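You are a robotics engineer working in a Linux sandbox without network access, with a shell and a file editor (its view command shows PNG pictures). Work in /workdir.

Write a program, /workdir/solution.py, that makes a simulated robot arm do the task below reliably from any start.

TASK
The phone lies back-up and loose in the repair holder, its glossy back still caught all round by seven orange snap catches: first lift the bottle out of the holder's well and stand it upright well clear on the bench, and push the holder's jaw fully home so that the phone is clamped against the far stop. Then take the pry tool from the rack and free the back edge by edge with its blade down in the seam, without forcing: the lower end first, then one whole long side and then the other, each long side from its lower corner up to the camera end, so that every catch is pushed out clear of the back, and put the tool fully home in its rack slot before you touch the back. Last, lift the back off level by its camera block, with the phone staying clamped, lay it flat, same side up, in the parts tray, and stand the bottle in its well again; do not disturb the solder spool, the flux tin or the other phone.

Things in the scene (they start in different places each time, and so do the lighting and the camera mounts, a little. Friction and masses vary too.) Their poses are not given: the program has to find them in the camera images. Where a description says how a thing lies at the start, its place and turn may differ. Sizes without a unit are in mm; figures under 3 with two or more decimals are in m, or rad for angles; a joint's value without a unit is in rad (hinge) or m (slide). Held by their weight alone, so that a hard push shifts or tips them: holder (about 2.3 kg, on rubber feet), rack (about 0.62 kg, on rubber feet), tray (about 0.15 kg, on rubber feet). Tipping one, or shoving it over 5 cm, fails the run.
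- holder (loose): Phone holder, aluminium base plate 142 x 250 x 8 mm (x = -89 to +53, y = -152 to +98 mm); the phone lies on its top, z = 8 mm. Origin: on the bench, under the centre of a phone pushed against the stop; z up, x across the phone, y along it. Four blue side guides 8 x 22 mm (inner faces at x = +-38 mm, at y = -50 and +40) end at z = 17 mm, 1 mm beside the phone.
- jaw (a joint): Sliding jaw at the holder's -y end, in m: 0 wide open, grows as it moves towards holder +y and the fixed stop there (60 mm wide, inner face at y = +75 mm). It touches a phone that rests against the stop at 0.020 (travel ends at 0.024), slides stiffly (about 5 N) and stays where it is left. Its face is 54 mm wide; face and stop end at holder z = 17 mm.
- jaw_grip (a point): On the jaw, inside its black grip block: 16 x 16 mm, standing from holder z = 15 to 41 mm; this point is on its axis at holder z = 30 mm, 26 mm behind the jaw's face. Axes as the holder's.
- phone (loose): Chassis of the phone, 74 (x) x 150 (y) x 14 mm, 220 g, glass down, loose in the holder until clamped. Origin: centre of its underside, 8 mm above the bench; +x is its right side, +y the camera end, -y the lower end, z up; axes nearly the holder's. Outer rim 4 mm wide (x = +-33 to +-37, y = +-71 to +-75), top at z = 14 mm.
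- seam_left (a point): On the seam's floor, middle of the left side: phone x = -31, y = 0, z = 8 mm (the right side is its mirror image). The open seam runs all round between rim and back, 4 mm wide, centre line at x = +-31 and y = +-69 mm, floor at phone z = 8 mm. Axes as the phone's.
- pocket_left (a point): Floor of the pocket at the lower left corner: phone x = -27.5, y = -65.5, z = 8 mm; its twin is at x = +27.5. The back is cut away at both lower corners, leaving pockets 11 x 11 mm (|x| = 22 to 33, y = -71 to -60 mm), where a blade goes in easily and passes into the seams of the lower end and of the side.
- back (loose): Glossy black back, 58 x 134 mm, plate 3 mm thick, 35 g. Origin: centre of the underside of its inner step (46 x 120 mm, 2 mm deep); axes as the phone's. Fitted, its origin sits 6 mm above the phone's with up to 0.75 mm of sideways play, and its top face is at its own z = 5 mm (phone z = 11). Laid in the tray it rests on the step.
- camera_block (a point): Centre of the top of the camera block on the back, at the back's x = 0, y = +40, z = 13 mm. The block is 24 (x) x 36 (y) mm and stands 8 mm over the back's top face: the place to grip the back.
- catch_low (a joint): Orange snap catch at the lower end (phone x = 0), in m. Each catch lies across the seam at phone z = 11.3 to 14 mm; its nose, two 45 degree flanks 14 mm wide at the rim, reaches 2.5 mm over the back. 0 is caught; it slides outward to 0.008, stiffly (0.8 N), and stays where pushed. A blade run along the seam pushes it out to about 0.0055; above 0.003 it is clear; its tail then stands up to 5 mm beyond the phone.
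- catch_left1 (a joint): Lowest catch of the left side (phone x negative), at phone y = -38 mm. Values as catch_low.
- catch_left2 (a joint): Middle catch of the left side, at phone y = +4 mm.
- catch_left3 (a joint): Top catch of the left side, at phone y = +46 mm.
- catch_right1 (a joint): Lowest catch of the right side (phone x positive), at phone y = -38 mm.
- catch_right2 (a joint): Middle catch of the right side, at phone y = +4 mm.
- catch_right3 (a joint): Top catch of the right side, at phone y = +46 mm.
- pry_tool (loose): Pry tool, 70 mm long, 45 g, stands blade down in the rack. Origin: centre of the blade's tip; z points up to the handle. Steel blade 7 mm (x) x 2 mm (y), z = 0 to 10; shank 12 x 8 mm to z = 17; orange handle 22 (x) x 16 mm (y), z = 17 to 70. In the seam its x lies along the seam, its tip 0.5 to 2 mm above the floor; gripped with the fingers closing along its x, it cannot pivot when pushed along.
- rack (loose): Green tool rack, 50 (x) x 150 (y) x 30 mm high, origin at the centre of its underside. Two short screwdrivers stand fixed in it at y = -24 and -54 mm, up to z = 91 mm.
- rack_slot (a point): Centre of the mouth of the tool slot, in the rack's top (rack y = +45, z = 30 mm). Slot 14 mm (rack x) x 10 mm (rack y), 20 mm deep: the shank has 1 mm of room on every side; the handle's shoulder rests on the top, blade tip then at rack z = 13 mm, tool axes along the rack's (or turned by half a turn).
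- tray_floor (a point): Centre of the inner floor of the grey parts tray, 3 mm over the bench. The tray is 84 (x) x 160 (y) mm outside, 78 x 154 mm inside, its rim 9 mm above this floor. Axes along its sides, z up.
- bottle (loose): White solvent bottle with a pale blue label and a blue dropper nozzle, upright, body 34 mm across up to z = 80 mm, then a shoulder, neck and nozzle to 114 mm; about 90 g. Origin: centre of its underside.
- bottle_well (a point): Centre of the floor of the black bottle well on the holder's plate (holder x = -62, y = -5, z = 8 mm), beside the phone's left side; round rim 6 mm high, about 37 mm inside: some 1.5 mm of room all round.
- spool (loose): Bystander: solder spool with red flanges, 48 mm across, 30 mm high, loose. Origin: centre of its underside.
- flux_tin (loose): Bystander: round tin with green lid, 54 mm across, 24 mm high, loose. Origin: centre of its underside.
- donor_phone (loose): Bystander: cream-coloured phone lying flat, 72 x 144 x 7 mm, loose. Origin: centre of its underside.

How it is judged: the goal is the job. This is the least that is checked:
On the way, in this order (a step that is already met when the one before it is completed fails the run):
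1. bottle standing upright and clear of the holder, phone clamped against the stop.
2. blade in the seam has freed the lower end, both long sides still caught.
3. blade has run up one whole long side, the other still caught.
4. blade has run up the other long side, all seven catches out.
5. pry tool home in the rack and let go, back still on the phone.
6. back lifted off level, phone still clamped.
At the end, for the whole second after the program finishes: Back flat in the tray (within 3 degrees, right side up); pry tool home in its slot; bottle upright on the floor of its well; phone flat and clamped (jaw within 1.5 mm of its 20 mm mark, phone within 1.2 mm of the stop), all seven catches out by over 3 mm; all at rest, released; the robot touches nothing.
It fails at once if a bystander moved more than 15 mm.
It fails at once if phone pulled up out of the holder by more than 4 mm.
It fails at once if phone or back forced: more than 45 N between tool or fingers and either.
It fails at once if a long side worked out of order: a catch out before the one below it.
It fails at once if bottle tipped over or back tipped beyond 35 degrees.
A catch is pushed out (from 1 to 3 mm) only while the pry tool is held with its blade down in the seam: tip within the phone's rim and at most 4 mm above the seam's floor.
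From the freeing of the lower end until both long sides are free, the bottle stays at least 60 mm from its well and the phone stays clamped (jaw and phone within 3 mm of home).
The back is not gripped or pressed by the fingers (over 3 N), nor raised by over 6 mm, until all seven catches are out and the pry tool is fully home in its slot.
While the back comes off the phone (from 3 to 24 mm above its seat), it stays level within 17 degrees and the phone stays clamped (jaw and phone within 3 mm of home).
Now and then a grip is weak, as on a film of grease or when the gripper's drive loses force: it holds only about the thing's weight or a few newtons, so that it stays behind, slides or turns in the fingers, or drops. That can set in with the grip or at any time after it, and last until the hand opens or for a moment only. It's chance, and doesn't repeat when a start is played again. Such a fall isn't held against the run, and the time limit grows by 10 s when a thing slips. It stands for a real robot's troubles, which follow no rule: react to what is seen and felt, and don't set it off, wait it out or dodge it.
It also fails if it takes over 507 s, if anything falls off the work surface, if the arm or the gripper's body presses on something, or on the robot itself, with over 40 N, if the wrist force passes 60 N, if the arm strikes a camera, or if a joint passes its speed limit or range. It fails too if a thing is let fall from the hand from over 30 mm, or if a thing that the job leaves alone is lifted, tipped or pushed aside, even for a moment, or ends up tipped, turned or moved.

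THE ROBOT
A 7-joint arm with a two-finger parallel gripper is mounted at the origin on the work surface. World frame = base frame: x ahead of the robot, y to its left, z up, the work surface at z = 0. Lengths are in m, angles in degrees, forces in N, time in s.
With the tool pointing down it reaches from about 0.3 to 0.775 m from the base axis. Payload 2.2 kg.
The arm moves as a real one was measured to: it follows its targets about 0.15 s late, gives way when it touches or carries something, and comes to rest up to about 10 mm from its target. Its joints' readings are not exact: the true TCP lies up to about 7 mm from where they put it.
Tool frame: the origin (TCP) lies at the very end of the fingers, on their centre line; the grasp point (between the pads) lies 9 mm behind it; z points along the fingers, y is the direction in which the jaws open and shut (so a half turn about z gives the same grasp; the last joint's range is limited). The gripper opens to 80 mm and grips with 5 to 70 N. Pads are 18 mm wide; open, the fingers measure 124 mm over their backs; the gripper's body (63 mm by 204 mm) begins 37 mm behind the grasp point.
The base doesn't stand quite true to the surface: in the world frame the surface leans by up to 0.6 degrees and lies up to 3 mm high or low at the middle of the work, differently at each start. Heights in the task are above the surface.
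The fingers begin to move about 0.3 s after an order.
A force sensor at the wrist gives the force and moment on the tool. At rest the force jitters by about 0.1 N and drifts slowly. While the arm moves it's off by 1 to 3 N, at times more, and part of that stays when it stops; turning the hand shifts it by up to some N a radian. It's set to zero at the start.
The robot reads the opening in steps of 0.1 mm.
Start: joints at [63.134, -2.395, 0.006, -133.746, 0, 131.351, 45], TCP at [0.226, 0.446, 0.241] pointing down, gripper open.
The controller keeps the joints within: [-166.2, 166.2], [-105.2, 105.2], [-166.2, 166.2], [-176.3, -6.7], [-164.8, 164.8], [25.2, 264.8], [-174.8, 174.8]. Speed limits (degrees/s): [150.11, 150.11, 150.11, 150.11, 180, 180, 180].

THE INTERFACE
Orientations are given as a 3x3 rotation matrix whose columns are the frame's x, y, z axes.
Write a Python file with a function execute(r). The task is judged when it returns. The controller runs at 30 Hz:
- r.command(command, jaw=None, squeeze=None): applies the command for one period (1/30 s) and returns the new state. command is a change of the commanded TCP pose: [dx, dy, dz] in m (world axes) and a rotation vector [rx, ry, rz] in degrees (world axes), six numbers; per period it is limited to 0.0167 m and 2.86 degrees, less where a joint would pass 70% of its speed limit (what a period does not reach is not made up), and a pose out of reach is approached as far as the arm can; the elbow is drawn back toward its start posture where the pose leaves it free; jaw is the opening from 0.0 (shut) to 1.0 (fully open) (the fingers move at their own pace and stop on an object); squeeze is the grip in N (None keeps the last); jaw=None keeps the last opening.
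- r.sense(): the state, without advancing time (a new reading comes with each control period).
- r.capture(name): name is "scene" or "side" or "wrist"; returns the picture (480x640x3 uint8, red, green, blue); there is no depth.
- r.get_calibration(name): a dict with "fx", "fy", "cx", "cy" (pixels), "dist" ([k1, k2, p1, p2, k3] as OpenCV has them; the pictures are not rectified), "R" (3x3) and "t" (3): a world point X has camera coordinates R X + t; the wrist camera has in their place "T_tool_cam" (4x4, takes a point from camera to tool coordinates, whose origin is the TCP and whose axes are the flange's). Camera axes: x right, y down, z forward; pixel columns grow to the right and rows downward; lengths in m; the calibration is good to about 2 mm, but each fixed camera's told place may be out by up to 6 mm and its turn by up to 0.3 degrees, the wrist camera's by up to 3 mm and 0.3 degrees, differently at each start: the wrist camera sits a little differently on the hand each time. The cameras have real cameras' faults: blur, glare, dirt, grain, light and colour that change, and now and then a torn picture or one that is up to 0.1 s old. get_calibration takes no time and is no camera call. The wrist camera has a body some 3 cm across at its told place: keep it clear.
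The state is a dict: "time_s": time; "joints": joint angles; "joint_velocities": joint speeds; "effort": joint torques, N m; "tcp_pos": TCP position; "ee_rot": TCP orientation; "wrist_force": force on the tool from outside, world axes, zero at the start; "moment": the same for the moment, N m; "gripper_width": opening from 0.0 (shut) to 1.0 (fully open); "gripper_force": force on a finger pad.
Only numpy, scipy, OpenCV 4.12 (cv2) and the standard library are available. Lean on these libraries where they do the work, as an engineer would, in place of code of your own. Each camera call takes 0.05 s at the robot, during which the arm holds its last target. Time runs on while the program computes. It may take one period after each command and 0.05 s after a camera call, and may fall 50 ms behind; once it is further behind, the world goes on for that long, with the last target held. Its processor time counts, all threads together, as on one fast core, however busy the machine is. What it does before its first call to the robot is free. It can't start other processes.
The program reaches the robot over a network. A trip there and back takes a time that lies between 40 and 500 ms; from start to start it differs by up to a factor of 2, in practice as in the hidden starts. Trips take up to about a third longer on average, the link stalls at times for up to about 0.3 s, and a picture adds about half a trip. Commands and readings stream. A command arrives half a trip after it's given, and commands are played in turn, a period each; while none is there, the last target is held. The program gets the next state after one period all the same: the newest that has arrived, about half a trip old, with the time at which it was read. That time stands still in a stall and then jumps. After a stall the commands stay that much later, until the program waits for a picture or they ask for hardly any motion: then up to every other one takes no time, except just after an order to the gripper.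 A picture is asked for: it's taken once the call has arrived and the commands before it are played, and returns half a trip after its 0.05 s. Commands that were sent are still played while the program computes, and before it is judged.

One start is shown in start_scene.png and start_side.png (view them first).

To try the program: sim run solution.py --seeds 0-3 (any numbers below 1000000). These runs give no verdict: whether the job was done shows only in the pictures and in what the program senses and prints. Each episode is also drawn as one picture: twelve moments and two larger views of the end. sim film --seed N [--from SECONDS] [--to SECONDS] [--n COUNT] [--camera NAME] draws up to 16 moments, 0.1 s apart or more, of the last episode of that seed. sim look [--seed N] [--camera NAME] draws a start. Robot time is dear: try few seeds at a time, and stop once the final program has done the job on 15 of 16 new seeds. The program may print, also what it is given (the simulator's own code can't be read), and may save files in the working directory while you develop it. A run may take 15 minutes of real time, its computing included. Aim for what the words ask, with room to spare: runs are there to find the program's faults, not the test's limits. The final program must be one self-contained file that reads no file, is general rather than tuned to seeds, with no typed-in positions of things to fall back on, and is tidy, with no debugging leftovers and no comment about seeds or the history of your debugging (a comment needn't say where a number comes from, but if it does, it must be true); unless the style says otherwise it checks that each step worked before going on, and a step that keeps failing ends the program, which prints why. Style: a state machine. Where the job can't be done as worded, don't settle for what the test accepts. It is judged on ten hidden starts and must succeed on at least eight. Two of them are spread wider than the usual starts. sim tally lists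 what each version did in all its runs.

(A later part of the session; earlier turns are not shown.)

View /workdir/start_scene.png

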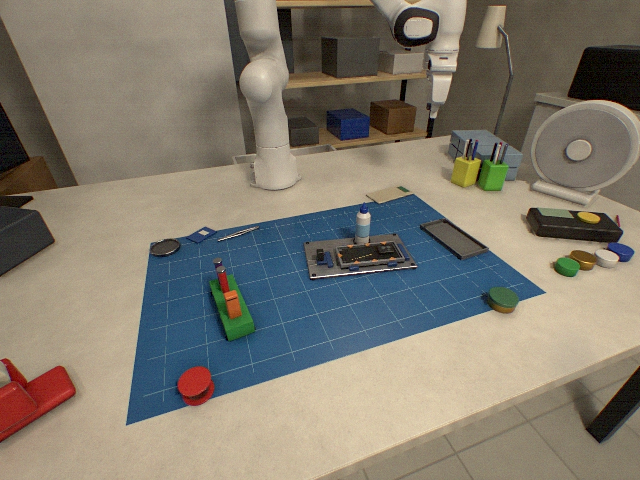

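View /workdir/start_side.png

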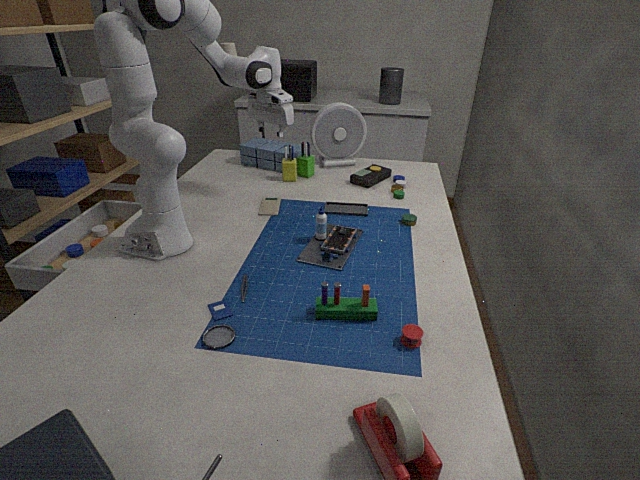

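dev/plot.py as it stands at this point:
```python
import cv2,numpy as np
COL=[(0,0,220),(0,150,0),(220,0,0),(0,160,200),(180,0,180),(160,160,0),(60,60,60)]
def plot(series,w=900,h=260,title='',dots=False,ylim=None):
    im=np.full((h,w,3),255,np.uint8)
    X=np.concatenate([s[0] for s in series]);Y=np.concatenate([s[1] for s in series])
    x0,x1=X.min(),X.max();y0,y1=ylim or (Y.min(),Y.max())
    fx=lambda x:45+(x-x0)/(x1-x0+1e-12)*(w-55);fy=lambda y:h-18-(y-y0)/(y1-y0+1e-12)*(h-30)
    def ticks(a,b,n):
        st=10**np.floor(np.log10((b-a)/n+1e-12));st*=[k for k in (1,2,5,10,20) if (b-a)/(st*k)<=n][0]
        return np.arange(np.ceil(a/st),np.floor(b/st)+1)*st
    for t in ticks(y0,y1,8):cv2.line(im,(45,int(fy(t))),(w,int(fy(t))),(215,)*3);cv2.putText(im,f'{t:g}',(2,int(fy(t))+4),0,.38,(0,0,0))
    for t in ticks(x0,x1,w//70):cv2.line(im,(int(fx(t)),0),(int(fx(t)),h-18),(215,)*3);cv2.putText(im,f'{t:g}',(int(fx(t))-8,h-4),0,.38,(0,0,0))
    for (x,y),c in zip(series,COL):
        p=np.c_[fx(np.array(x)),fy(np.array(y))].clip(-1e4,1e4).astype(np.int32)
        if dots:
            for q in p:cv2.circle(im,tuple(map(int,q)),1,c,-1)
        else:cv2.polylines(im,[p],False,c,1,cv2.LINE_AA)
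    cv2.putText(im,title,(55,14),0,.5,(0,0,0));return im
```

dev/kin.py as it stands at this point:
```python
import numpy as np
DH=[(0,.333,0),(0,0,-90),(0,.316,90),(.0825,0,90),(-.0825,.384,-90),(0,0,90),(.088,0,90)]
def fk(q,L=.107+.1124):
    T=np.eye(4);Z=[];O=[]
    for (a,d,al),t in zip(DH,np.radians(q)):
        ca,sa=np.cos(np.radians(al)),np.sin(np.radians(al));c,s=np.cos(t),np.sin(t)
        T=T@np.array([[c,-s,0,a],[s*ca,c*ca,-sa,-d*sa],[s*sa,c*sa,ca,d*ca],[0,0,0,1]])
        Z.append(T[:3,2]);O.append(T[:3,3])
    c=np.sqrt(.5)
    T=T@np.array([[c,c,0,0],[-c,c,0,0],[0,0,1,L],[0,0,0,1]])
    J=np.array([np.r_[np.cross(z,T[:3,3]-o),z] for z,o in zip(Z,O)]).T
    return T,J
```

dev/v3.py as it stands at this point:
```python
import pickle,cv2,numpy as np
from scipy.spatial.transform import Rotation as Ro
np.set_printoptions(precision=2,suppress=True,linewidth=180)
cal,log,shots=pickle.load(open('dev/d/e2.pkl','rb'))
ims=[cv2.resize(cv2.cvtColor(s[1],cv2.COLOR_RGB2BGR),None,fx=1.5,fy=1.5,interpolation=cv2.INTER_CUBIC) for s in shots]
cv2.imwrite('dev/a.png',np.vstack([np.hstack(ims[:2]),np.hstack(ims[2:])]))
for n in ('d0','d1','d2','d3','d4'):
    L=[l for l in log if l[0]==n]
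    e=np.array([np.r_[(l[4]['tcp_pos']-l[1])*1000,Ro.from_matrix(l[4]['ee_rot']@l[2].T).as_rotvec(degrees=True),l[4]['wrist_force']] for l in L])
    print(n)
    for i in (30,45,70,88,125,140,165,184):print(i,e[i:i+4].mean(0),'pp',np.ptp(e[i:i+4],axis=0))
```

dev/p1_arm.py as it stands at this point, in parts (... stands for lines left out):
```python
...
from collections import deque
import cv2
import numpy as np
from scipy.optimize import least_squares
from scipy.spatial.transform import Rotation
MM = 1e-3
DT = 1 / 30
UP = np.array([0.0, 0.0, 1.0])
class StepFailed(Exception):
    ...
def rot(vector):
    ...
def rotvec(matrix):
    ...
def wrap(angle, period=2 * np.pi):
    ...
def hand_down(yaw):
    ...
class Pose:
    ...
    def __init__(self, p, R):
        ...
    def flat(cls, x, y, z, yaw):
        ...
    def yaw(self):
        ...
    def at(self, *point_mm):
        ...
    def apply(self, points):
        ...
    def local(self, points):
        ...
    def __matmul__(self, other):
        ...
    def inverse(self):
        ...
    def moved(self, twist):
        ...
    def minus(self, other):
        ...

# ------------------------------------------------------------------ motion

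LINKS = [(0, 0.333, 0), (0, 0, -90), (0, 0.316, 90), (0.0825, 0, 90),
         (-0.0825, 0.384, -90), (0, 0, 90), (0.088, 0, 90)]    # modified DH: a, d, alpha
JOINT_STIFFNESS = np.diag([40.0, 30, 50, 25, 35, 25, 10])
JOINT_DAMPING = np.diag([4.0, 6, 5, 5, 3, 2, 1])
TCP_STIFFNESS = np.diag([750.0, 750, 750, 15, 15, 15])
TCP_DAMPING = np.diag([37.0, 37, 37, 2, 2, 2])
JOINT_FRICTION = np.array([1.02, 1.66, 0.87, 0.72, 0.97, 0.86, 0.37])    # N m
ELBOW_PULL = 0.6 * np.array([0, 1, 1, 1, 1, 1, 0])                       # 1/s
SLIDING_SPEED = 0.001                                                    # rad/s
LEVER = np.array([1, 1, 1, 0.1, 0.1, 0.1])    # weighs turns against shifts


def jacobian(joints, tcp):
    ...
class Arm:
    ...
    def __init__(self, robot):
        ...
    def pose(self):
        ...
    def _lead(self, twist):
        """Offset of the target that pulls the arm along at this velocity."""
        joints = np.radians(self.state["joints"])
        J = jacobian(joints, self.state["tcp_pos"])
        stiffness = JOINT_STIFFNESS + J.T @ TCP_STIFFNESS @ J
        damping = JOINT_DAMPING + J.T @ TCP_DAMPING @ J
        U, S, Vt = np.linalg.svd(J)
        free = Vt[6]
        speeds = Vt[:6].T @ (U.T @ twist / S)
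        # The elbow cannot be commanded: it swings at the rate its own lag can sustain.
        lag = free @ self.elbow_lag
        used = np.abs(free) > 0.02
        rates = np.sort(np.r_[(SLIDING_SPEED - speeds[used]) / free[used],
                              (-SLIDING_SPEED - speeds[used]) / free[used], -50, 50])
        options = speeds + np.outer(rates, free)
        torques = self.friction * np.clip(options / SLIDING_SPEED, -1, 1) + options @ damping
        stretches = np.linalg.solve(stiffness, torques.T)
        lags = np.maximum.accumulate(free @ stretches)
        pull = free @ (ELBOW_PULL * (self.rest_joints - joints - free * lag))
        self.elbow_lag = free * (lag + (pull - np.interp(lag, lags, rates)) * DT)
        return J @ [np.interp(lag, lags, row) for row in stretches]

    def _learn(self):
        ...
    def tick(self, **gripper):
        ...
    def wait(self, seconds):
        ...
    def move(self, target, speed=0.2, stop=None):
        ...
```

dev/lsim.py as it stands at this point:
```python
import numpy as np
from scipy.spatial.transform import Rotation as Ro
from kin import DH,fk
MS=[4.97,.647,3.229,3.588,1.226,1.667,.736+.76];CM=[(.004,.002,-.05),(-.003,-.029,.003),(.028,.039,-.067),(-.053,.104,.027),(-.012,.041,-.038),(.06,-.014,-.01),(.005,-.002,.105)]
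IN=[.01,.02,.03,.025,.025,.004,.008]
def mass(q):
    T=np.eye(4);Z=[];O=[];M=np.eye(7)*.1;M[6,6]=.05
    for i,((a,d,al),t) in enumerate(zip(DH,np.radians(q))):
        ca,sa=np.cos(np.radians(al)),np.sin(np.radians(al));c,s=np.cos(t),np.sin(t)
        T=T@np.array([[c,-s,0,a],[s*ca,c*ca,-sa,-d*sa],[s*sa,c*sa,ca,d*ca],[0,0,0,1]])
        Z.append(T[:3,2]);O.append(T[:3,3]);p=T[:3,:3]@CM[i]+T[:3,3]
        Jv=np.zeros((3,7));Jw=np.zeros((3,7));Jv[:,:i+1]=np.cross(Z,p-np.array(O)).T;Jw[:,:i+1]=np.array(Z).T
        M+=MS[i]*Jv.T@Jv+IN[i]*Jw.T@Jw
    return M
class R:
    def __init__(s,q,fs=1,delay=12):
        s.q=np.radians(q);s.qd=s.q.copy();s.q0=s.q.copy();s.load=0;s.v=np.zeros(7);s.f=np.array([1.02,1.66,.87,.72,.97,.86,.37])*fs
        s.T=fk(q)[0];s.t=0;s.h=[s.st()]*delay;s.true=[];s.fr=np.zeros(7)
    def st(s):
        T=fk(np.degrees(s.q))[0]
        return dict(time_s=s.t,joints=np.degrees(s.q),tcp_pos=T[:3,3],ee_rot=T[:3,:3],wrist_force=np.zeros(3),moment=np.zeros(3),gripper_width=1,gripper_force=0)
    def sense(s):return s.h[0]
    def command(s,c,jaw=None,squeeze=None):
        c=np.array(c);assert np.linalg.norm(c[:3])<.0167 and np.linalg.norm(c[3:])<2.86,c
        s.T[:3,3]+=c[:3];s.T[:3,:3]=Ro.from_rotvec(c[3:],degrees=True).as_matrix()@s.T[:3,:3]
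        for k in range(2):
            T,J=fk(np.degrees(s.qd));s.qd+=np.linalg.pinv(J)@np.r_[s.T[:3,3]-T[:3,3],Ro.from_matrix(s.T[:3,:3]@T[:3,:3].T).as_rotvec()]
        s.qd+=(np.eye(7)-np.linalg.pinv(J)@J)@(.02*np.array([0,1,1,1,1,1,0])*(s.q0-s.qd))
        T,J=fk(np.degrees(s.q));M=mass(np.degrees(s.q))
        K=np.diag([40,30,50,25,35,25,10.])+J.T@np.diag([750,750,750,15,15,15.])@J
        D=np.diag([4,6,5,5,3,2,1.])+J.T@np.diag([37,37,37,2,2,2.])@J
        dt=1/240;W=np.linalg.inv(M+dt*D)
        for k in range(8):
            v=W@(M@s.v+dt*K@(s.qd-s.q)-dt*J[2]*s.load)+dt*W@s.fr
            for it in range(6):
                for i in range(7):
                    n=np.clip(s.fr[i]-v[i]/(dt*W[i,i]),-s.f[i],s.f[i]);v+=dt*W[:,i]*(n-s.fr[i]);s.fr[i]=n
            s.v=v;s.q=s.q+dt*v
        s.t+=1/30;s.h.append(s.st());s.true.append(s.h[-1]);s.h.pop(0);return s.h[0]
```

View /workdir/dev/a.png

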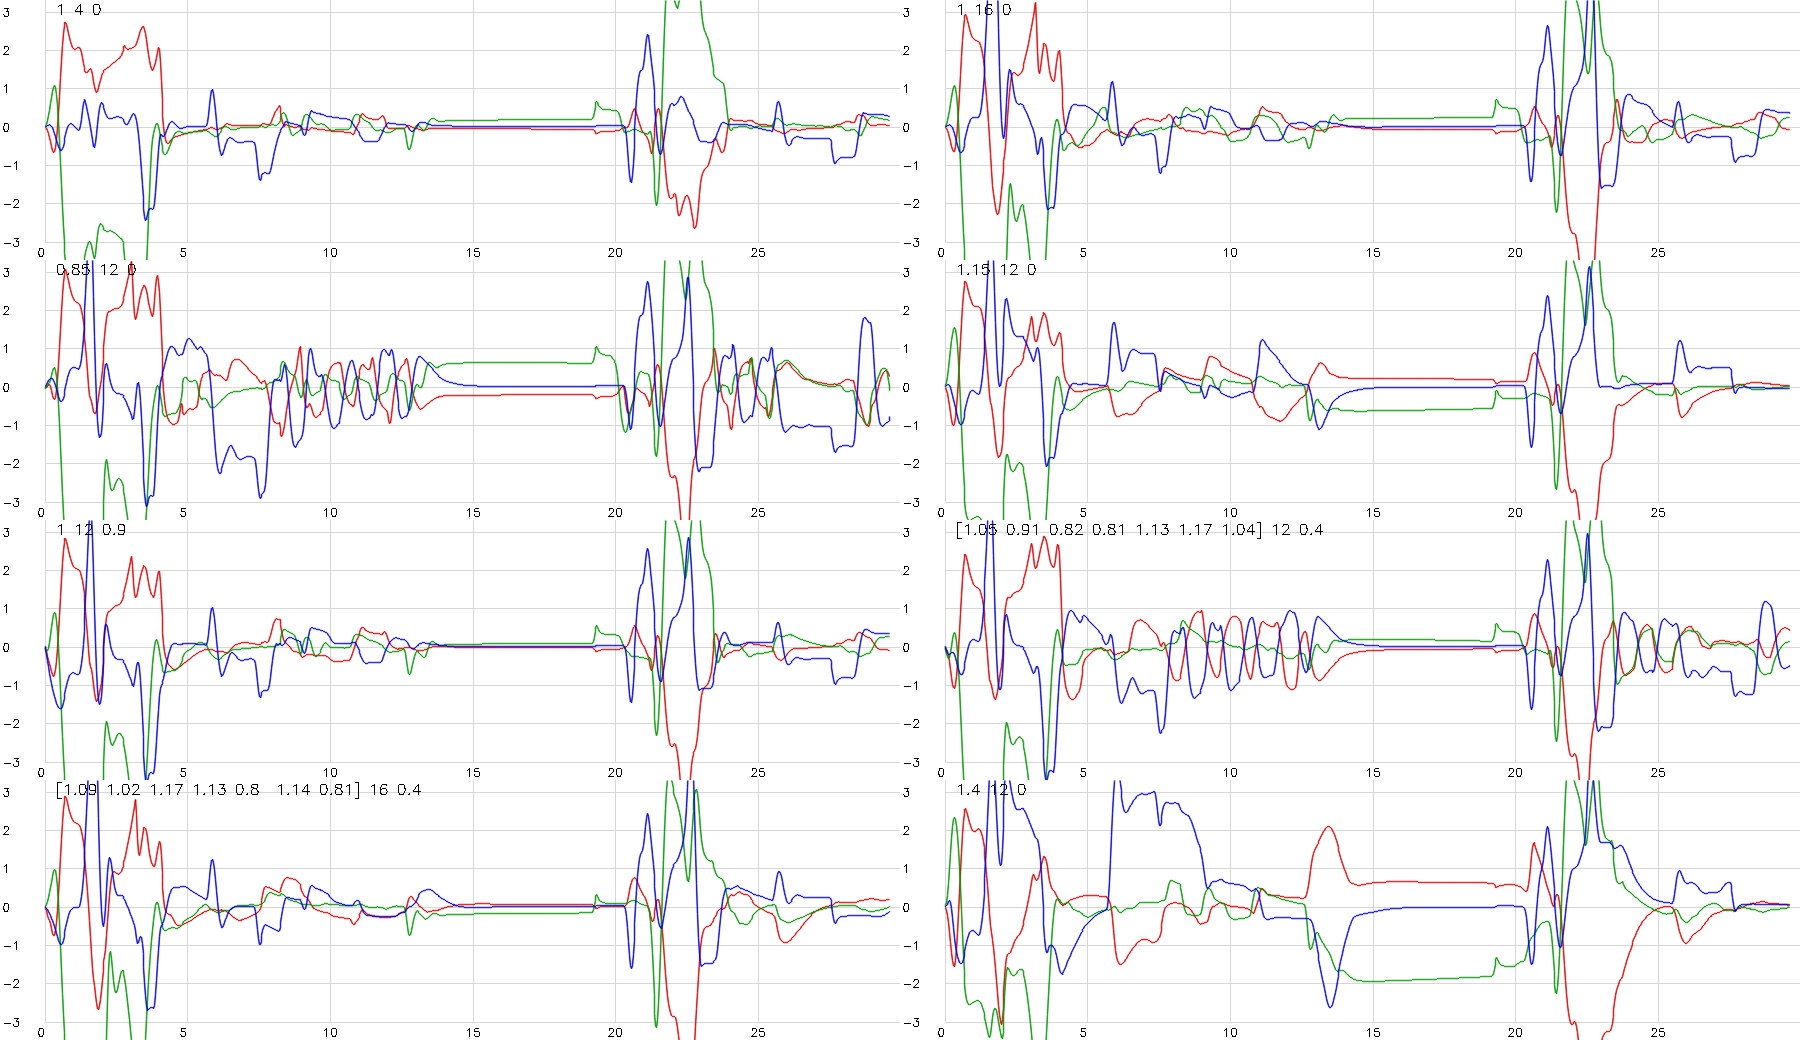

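```bash
cd /workdir && cat > dev/rec.py <<'E'


class _Rec:
    def __init__(s, r):
        s.r, s.log, s.shots, s.arm, s.marks = r, [], [], None, []
    def sense(s): return s.r.sense()
    def get_calibration(s, n): return s.r.get_calibration(n)
    def command(s, c, **k):
        st = s.r.command(c, **k); a = _ARM[0]
        s.log.append((st, a.path.p, a.path.R, a.sent.p, a.trim.copy())); return st
    def capture(s, n):
        im = s.r.capture(n); s.shots.append((n, im, s.r.sense(), len(s.log))); return im
_ARM = [None]
_init = Arm.__init__
def _init2(self, r):
    _ARM[0] = self; _init(self, r)
Arm.__init__ = _init2
_execute = execute
def execute(r):
    import pickle, zlib, traceback
    rec = _Rec(r); cal = {n: r.get_calibration(n) for n in ('scene', 'side', 'wrist')}
    tag = '%04x' % (zlib.crc32(np.asarray(cal['scene']['t']).tobytes()) & 0xffff)
    print('TAG', tag)
    try: _execute(rec)
    except Exception: print(traceback.format_exc())
    finally: pickle.dump((cal, rec.log, rec.shots), open(f'/workdir/dev/d/{_NAME}_{tag}.pkl', 'wb'))
E
cat > dev/e3b.py <<'E'
def execute(r):
    a=Arm(r);a.friction*=.9
    R=rot([0,-.34,0])@hand_down(0)
    r.capture('scene');r.capture('side')
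    for y in (.25,0,-.25):
        a.move(Pose([.53,y,.40],R),.3);a.wait(.5);r.capture('wrist')
    a.move(Pose([.60,0,.22],hand_down(0)),.3);a.wait(.6);r.capture('wrist')
    g=a.goal
    for tw in ([0,.03,0,.08,0,.1],[.03,0,0,0,.08,0],[0,0,.03,0,0,0]):
        a.move(g.moved(np.array(tw)),.035);a.move(g,.035)
    a.wait(2);r.capture('wrist')
    a.tick(jaw=0);a.move(Pose([.60,0,.22],hand_down(-1.2)));a.wait(.6);r.capture('wrist')
E
(cat dev/p1_arm.py dev/e3b.py; echo "_NAME='e3'"; cat dev/rec.py) > dev/run.py; time sim run dev/run.py --seeds 4,6,8,9,14 
cat > dev/v7.py <<'E'
import pickle,cv2,numpy as np,glob
from plot import plot
np.set_printoptions(precision=2,suppress=True,linewidth=200)
rows=[];P=[]
for fn in sorted(glob.glob('dev/d/e3_*')):
    cal,log,shots=pickle.load(open(fn,'rb'));print(fn,cal['wrist']['T_tool_cam'][:3,3]*1000,cal['wrist']['fx'],cal['wrist']['cx'])
    L=[l[0] for l in log[shots[5][3]+10:shots[6][3]]]
    q=np.array([l['joints'] for l in L]);v=np.array([l['joint_velocities'] for l in L]);e=np.array([l['effort'] for l in L]);a=np.gradient(v,axis=0)*30
    f=[]
    for j in range(7):
        m=abs(v[:,j])>.7
        A=np.c_[np.ones(len(q)),q-q.mean(0),a,np.sign(v[:,j])];f.append(np.linalg.lstsq(A[m],e[m,j],rcond=1e-4)[0][-1])
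    print(np.array(f),log[-1][0]['time_s'],log[shots[6][3]-1][4]*1000)
    rows.append(np.hstack([cv2.resize(s[1][...,::-1],(480,360),interpolation=cv2.INTER_AREA) for s in shots[2:6]]))
    L=log[shots[6][3]-45:shots[6][3]];e=np.array([l[0]['tcp_pos']-L[-1][1] for l in L])*1000;print(e[::11].T)
cv2.imwrite('dev/a.png',np.vstack(rows))
E
python3 dev/v7.py
```

View /workdir/dev/a.png

```text
seed 4: ran (24.98 s)
  peaks (forces smoothed over 0.04 s; joint_speed as a share of its limit): {'wrist_N': 1.65, 'joint_speed': 0.31}
  printed:
    TAG 248c
seed 6: ran (24.59 s)
  peaks (forces smoothed over 0.04 s; joint_speed as a share of its limit): {'wrist_N': 1.66, 'joint_speed': 0.31}
  printed:
    TAG 3d26
seed 8: ran (25.93 s)
  peaks (forces smoothed over 0.04 s; joint_speed as a share of its limit): {'wrist_N': 2.79, 'joint_speed': 0.32}
  printed:
    TAG 027f
seed 9: ran (24.7 s)
  peaks (forces smoothed over 0.04 s; joint_speed as a share of its limit): {'wrist_N': 1.65, 'joint_speed': 0.32}
  printed:
    TAG 4bfc
seed 14: ran (25.76 s)
  peaks (forces smoothed over 0.04 s; joint_speed as a share of its limit): {'wrist_N': 1.61, 'joint_speed': 0.31}
  printed:
    TAG 7c01
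seed 4 drawn, picture: /workdir/pics/film_7_4.png
seed 6 drawn, picture: /workdir/pics/film_7_6.png
seed 8 drawn, picture: /workdir/pics/film_7_8.png
seed 9 drawn, picture: /workdir/pics/film_7_9.png
seed 14 drawn, picture: /workdir/pics/film_7_14.png
5 run
dev/d/e3_027f.pkl [ 72.59 -11.81 -92.41] 489.59 316.41
[0.94 1.66 0.8  0.74 0.9  0.7  0.37] 23.7833 [  2.38  -2.17   2.19   0.62 -18.16  -1.19]
[[-3.16 -2.11 -1.45 -0.55  0.11]
 [ 0.13  0.12  0.13  0.12  0.12]
 [ 1.31 -1.03 -0.45 -0.16  0.11]]
dev/d/e3_248c.pkl [ 72.59 -11.8  -92.42] 489.59 316.41
[0.93 1.66 0.79 0.73 0.9  0.86 0.37] 22.9917 [  1.24  -1.49   2.11  -0.35 -13.28   0.18]
[[-1.82 -1.29 -0.22  0.47  1.75]
 [-0.94 -0.08 -0.03 -0.09 -0.07]
 [-1.4  -1.21 -0.76 -0.49  0.91]]
dev/d/e3_3d26.pkl [ 72.59 -11.81 -92.42] 489.59 316.41
[0.77 1.62 0.86 0.73 0.92 0.85 0.37] 22.6583 [  1.17  -1.64   1.97  -0.14 -13.06  -0.48]
[[-2.   -1.08  0.21  1.25  1.36]
 [-0.37  0.55  0.53  0.6   0.55]
 [-0.81 -1.14 -0.64  0.01  0.63]]
dev/d/e3_4bfc.pkl [ 72.59 -11.81 -92.41] 489.59 316.41
[0.9  1.64 1.01 0.72 0.94 0.85 0.37] 22.725 [  1.12  -1.69   2.05  -0.41 -12.98  -0.23]
[[-1.79 -1.21  0.04  0.68  1.46]
 [-0.05  0.27  0.28  0.27  0.25]
 [-1.47 -1.22 -0.72 -0.22  0.72]]
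dev/d/e3_7c01.pkl [ 72.59 -11.81 -92.41] 489.59 316.41
[1.59 1.65 0.83 0.73 0.92 0.88 0.37] 23.6 [  1.86  -2.45   1.98   0.24 -16.12  -1.07]
[[-2.74 -1.78 -0.95  0.21  0.7 ]
 [ 0.19  0.13  0.11 -0.34 -0.36]
 [-0.56 -1.05 -0.43  0.02  0.21]]

real	1m3.517s
user	0m0.032s
sys	0m0.003s
```

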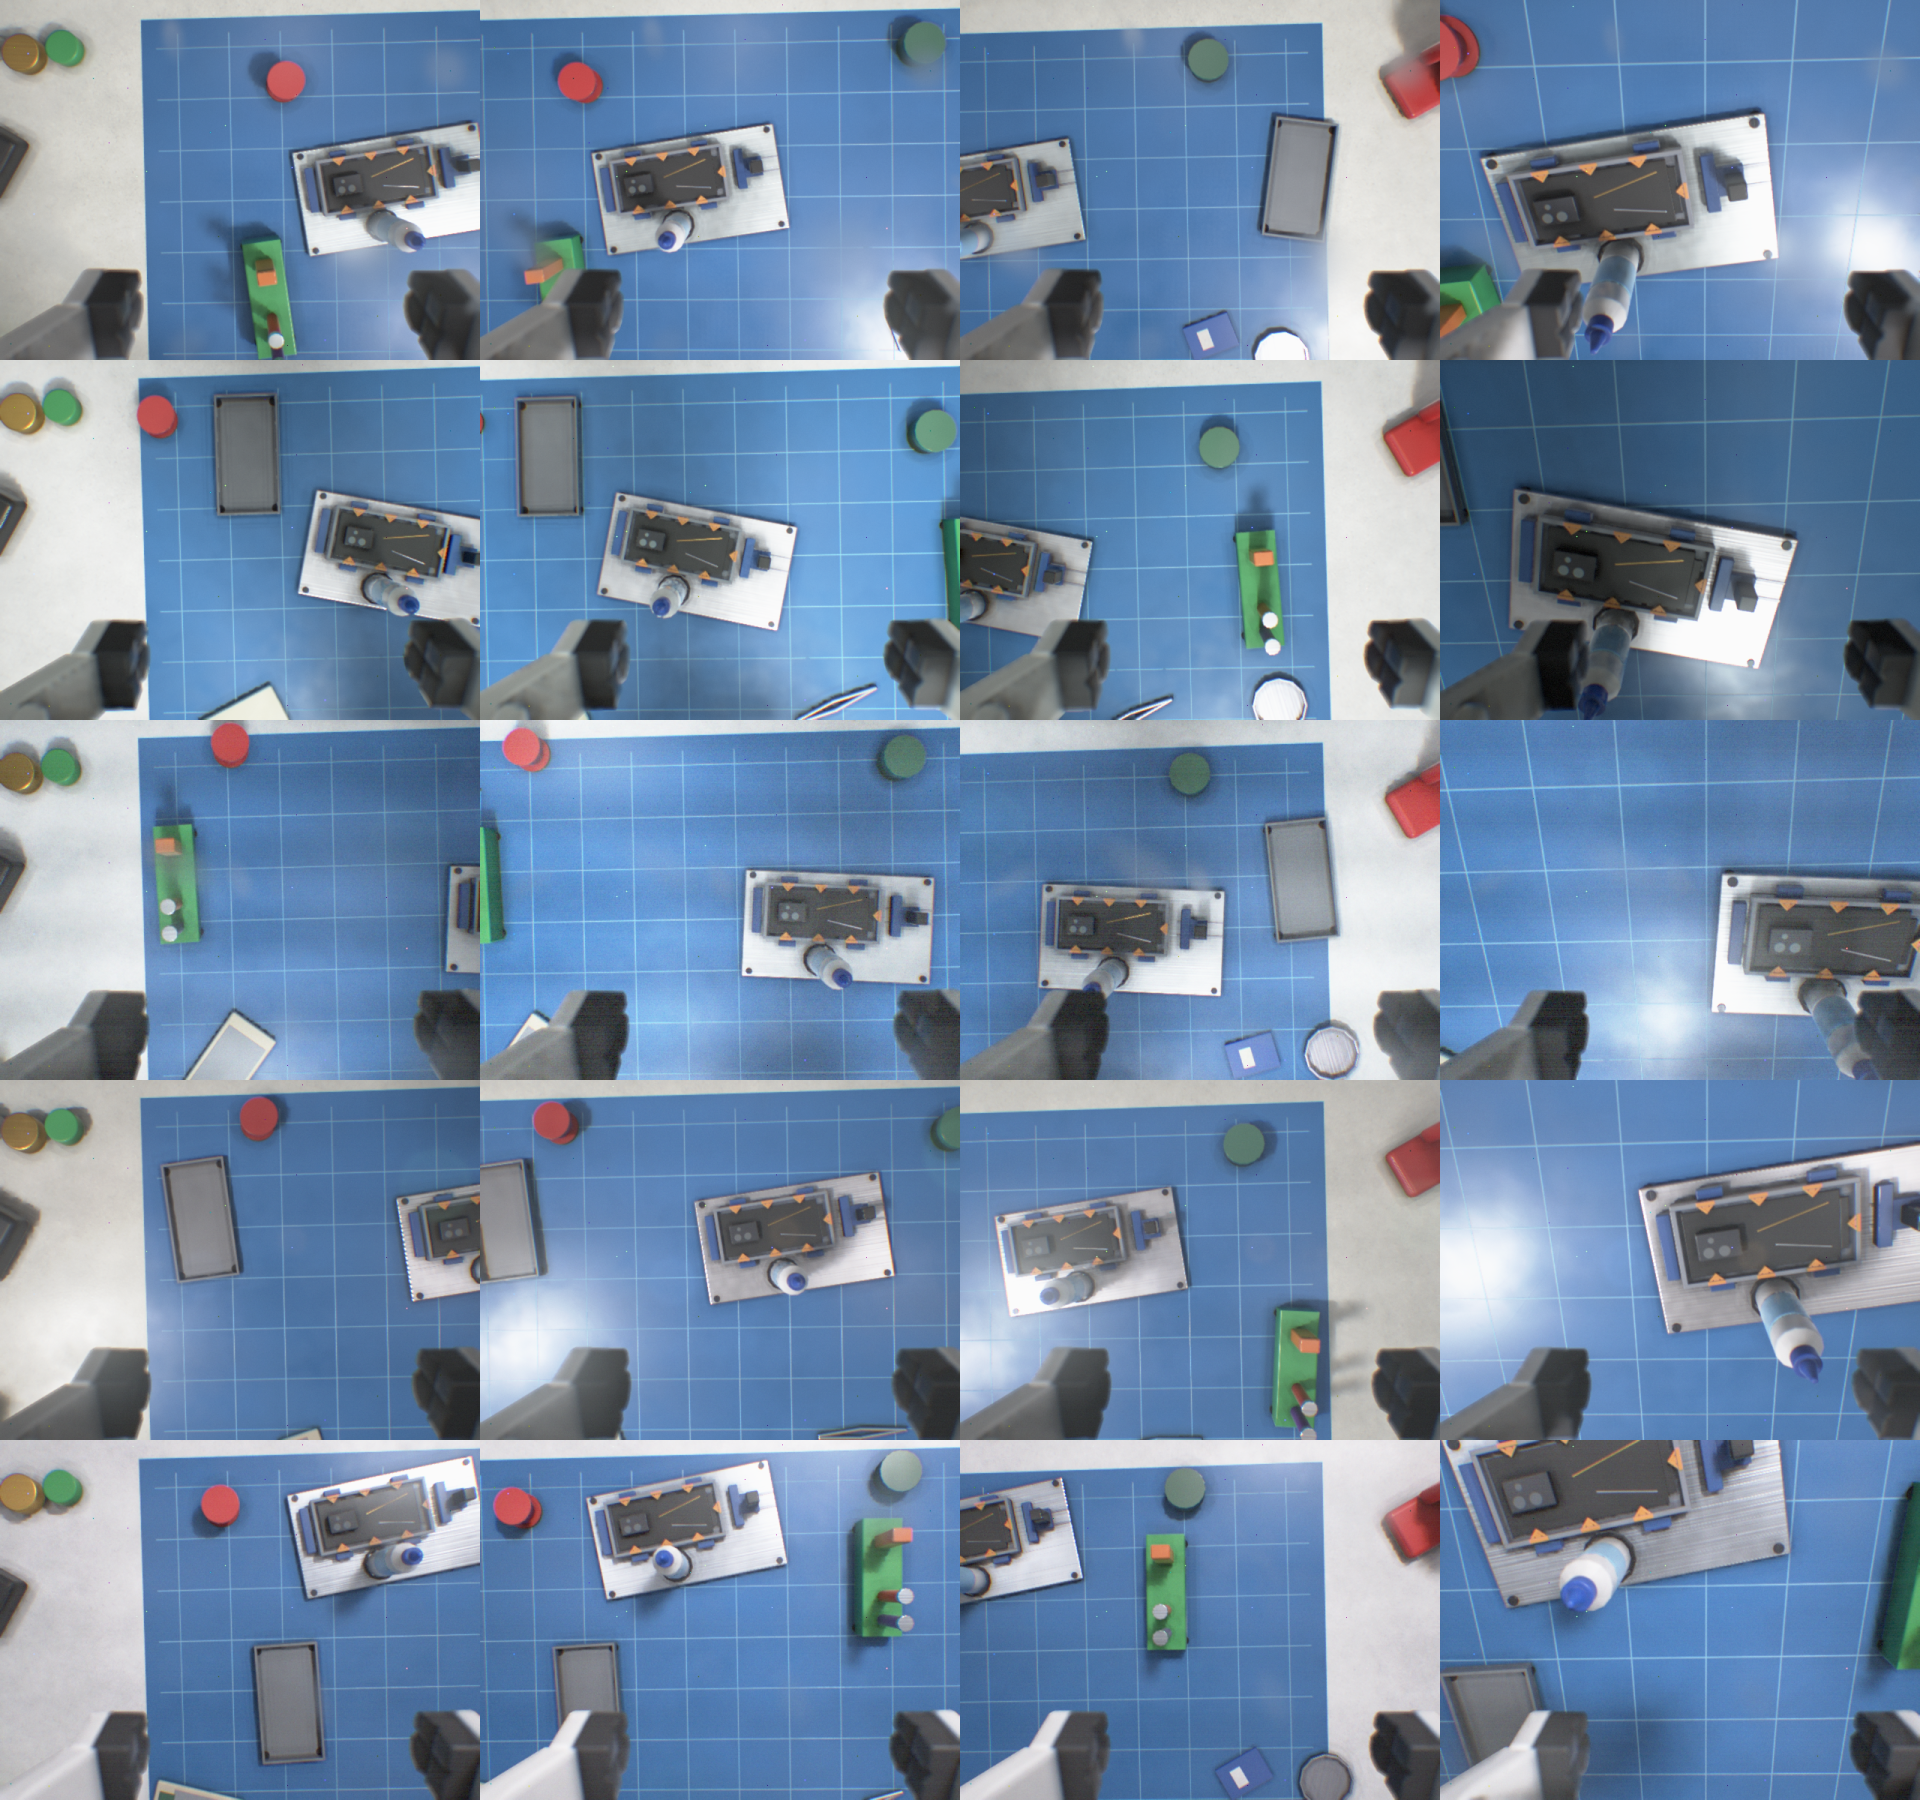

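```bash
cd /workdir && cat > dev/v8.py <<'E'
import pickle,cv2,numpy as np,glob,sys
from plot import plot
from p1_arm import *
cal,log,shots=pickle.load(open(sys.argv[1],'rb'))
a,b=(map(float,sys.argv[2:4]) if len(sys.argv)>2 else (0,1e9))
t=np.array([l[0]['time_s'] for l in log]);P=np.array([l[1] for l in log]);M=np.array([l[0]['tcp_pos'] for l in log])
idx=np.nonzero((t>=a)&(t<=b))[0]
E=[];D=[]
for i in idx:
    c=range(max(0,i-24),i+1);j=min(c,key=lambda j:np.sum((P[j]-M[i])**2)+.005*np.sum((log[j][2]-log[i][0]['ee_rot'])**2))
    E.append(Pose(M[i],log[i][0]['ee_rot']).minus(Pose(P[j],log[j][2])));D.append(i-j)
E=np.array(E)*1000;T=np.array([log[i][4] for i in idx])*1000;t=t[idx];F=np.array([log[i][0]['wrist_force'] for i in idx])
G=np.array([(log[i][0]['gripper_width']*80,log[i][0]['gripper_force']) for i in idx])
X=(M[idx]-M[idx[len(idx)//2]])*1000
f=lambda A,n,**k:plot([(t,A[:,i]) for i in range(A.shape[1])],1800,210,n,**k)
cv2.imwrite('dev/a.png',np.vstack([f(X,'pos'),f(E[:,:3],'err',ylim=(-5,5)),f(E[:,3:],'rot err',ylim=(-25,25)),f(T*[1,1,1,.1,.1,.1],'trim'),f(F,'force'),f(G,'grip')]))
E
python3 dev/v8.py dev/d/e3_248c.pkl
```

View /workdir/dev/a.png

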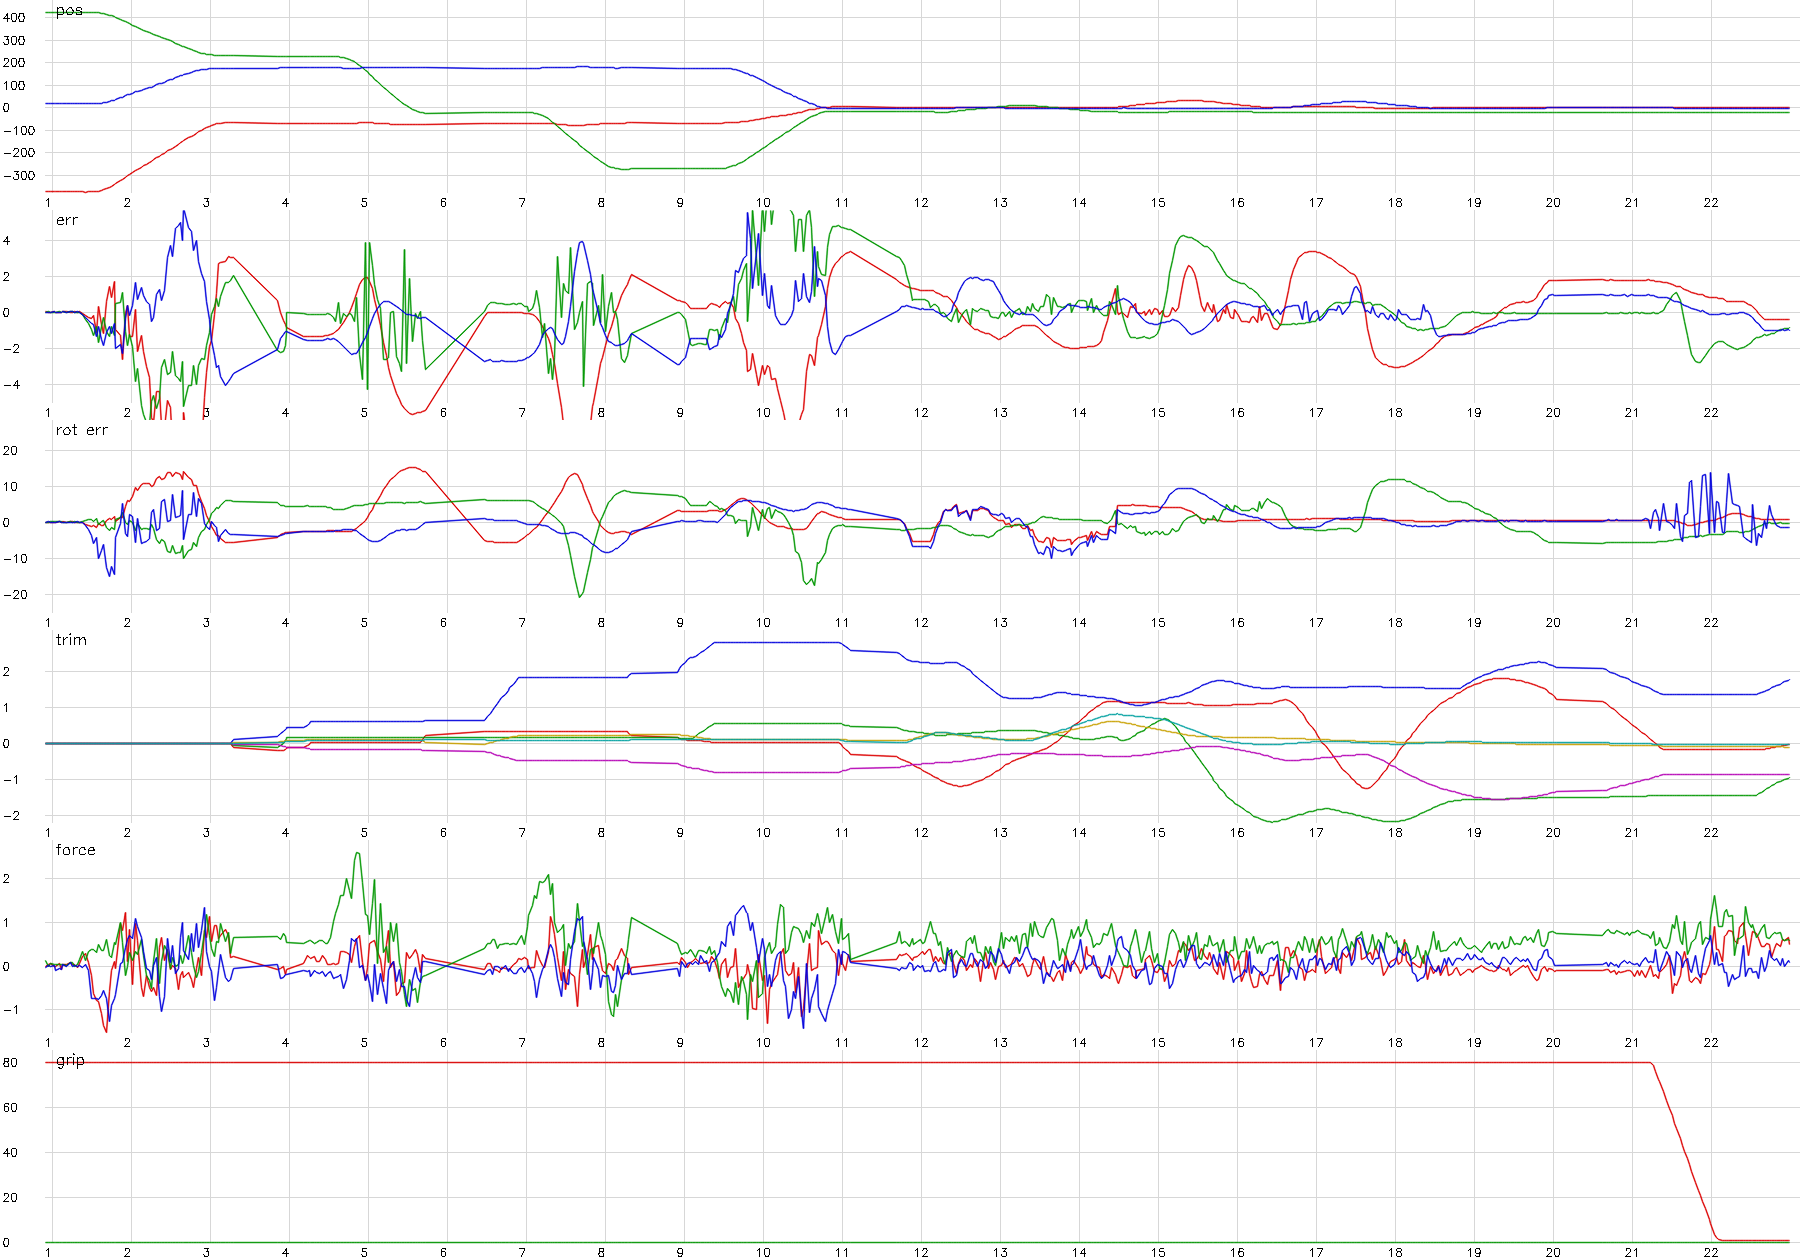

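```bash
cd /workdir && cat > dev/v9.py <<'E'
import pickle,numpy as np
from kin import *
from p1_arm import *
from scipy.optimize import least_squares
np.set_printoptions(precision=2,suppress=True,linewidth=200)
cal,log,shots=pickle.load(open('dev/d/e2.pkl','rb'))
I=[i for i,l in enumerate(log) if l[0] in('K','F','d0')]
t=np.array([l[4]['time_s'] for l in log]);
S=[Pose(l[1],l[2]).moved(l[3]) for l in log]
print((t[I]-np.array(I)/30)[::25])
I=I[30:]
q=np.array([log[i][4]['joints'] for i in I]);v=np.radians([log[i][4]['joint_velocities'] for i in I]);ef=np.array([log[i][4]['effort'] for i in I])
J=np.array([fk(x,.2192)[1] for x in q]);Jp=np.linalg.pinv(J);qm=np.radians(q-q.mean(0))
N=np.array([np.linalg.svd(j)[2][6] for j in J]);N*=np.sign(N[:,:1])
for off in np.arange(-2,3,.0333)[:0]:pass
base=np.median(t[I]-np.array(I)/30)
for d in (11,12,13,14):
  dq=np.einsum('nij,nj->ni',Jp,[S[i-d].minus(Pose(log[i][4]['tcp_pos'],log[i][4]['ee_rot'])) for i in I])
  def res(x,js=(1,3,5,6)):
    Jf=np.array(J);z=np.array([log[i][4]['ee_rot'][:,2] for i in I])*-x[0]
    Jf[:,:3]+=np.cross(J[:,3:].transpose(0,2,1),z[:,None]).transpose(0,2,1)
    w=np.einsum('nij,nj->ni',Jf,dq)*np.repeat(x[1:3],3)-np.einsum('nij,nj->ni',Jf,v)*np.repeat(x[3:5],3)
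    tau=np.einsum('nji,nj->ni',Jf,w)+x[5:12]*dq-x[12:19]*v
    A=np.c_[np.ones(len(q)),qm,qm**2];r=(ef-tau)[:,js];r=r-A@np.linalg.lstsq(A,r,rcond=1e-6)[0]
    return np.r_[r.ravel(),1e-3*(x-x0)]
  x0=np.array([.112,750,15,37,2,40,30,50,25,35,25,10,4,6,5,5,3,2,1.])
  o=least_squares(res,x0,loss='soft_l1',f_scale=.05);x1=x0.copy();x1[0]=0
  print(d,o.x,np.std(o.fun),np.std(res(x0)[:-19]),np.std(res(x1)[:-19]))
E
python3 dev/v9.py
```

```text
[2.24 2.25 2.25 2.24 2.24 2.23 2.25 2.25 2.24 2.25 2.25 2.25 2.25 2.24 2.25 2.25 2.25 2.25 2.25 2.25 2.24 2.25 2.24 2.25 2.25 2.25 2.25 2.24 2.24 2.23]
11 [  0.1  528.08  11.48  37.67   2.4   40.    46.9   50.    27.58  35.    23.22   8.75   4.     8.57   5.     8.85   3.     2.86   1.22] 0.15034261514516342 0.28531350235895175 0.37906045658419013
12 [  0.1  621.09  12.9   36.81   2.25  40.    40.33  50.    26.78  35.    24.34   9.7    4.     7.73   5.     7.79   3.     2.63   1.34] 0.08971368646388764 0.1603456393133658 0.2812517456769782
13 [  0.11 721.47  14.6   32.9    1.98  40.    31.94  50.    25.93  35.    24.93   9.92   4.     6.5    5.     6.36   3.     2.15   1.2 ] 0.040530341579155964 0.04862793222401447 0.2286737171123185
14 [  0.11 788.3   15.96  21.87   1.59  40.    25.07  50.    24.81  35.    24.95   9.6    4.     5.43   5.     4.64   3.     1.46   0.86] 0.0811290091049738 0.12542648997972203 0.26116546270760266
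```

```bash
cd /workdir && python3 - <<'E'
s=open('dev/p1_arm.py').read()
s=s.replace('''        stiffness = JOINT_STIFFNESS + J.T @ TCP_STIFFNESS @ J
        damping = JOINT_DAMPING + J.T @ TCP_DAMPING @ J
''','''        flange = jacobian(joints, self.pose.at(0, 0, -112))
        stiffness = JOINT_STIFFNESS + flange.T @ FLANGE_STIFFNESS @ flange
        damping = JOINT_DAMPING + flange.T @ FLANGE_DAMPING @ flange
''').replace('TCP_STIFFNESS =','FLANGE_STIFFNESS =').replace('TCP_DAMPING =','FLANGE_DAMPING =')
open('dev/p1_arm.py','w').write(s)
s=open('dev/lsim.py').read()
s=s.replace("T,J=fk(np.degrees(s.q));M=","T,J=fk(np.degrees(s.q),.107);M=")
open('dev/lsim.py','w').write(s)
import pickle,glob,cv2,numpy as np
rows=[]
for fn in sorted(glob.glob('dev/d/e3_*')):
    cal,log,shots=pickle.load(open(fn,'rb'))
    a=shots[3][1];b=shots[7][1]
    im=np.hstack([a[325:460,70:230],a[325:460,500:640],b[325:460,270:450]])[...,::-1]
    rows.append(cv2.resize(im,None,fx=3,fy=3,interpolation=cv2.INTER_CUBIC));print(shots[7][2]['gripper_width'])
cv2.imwrite('dev/a.png',np.vstack(rows[:4]))
E
```

View /workdir/dev/a.png

```text
0.005590062111801242
0.005590062111801242
0.005590062111801242
0.005590062111801242
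0.005590062111801242
```

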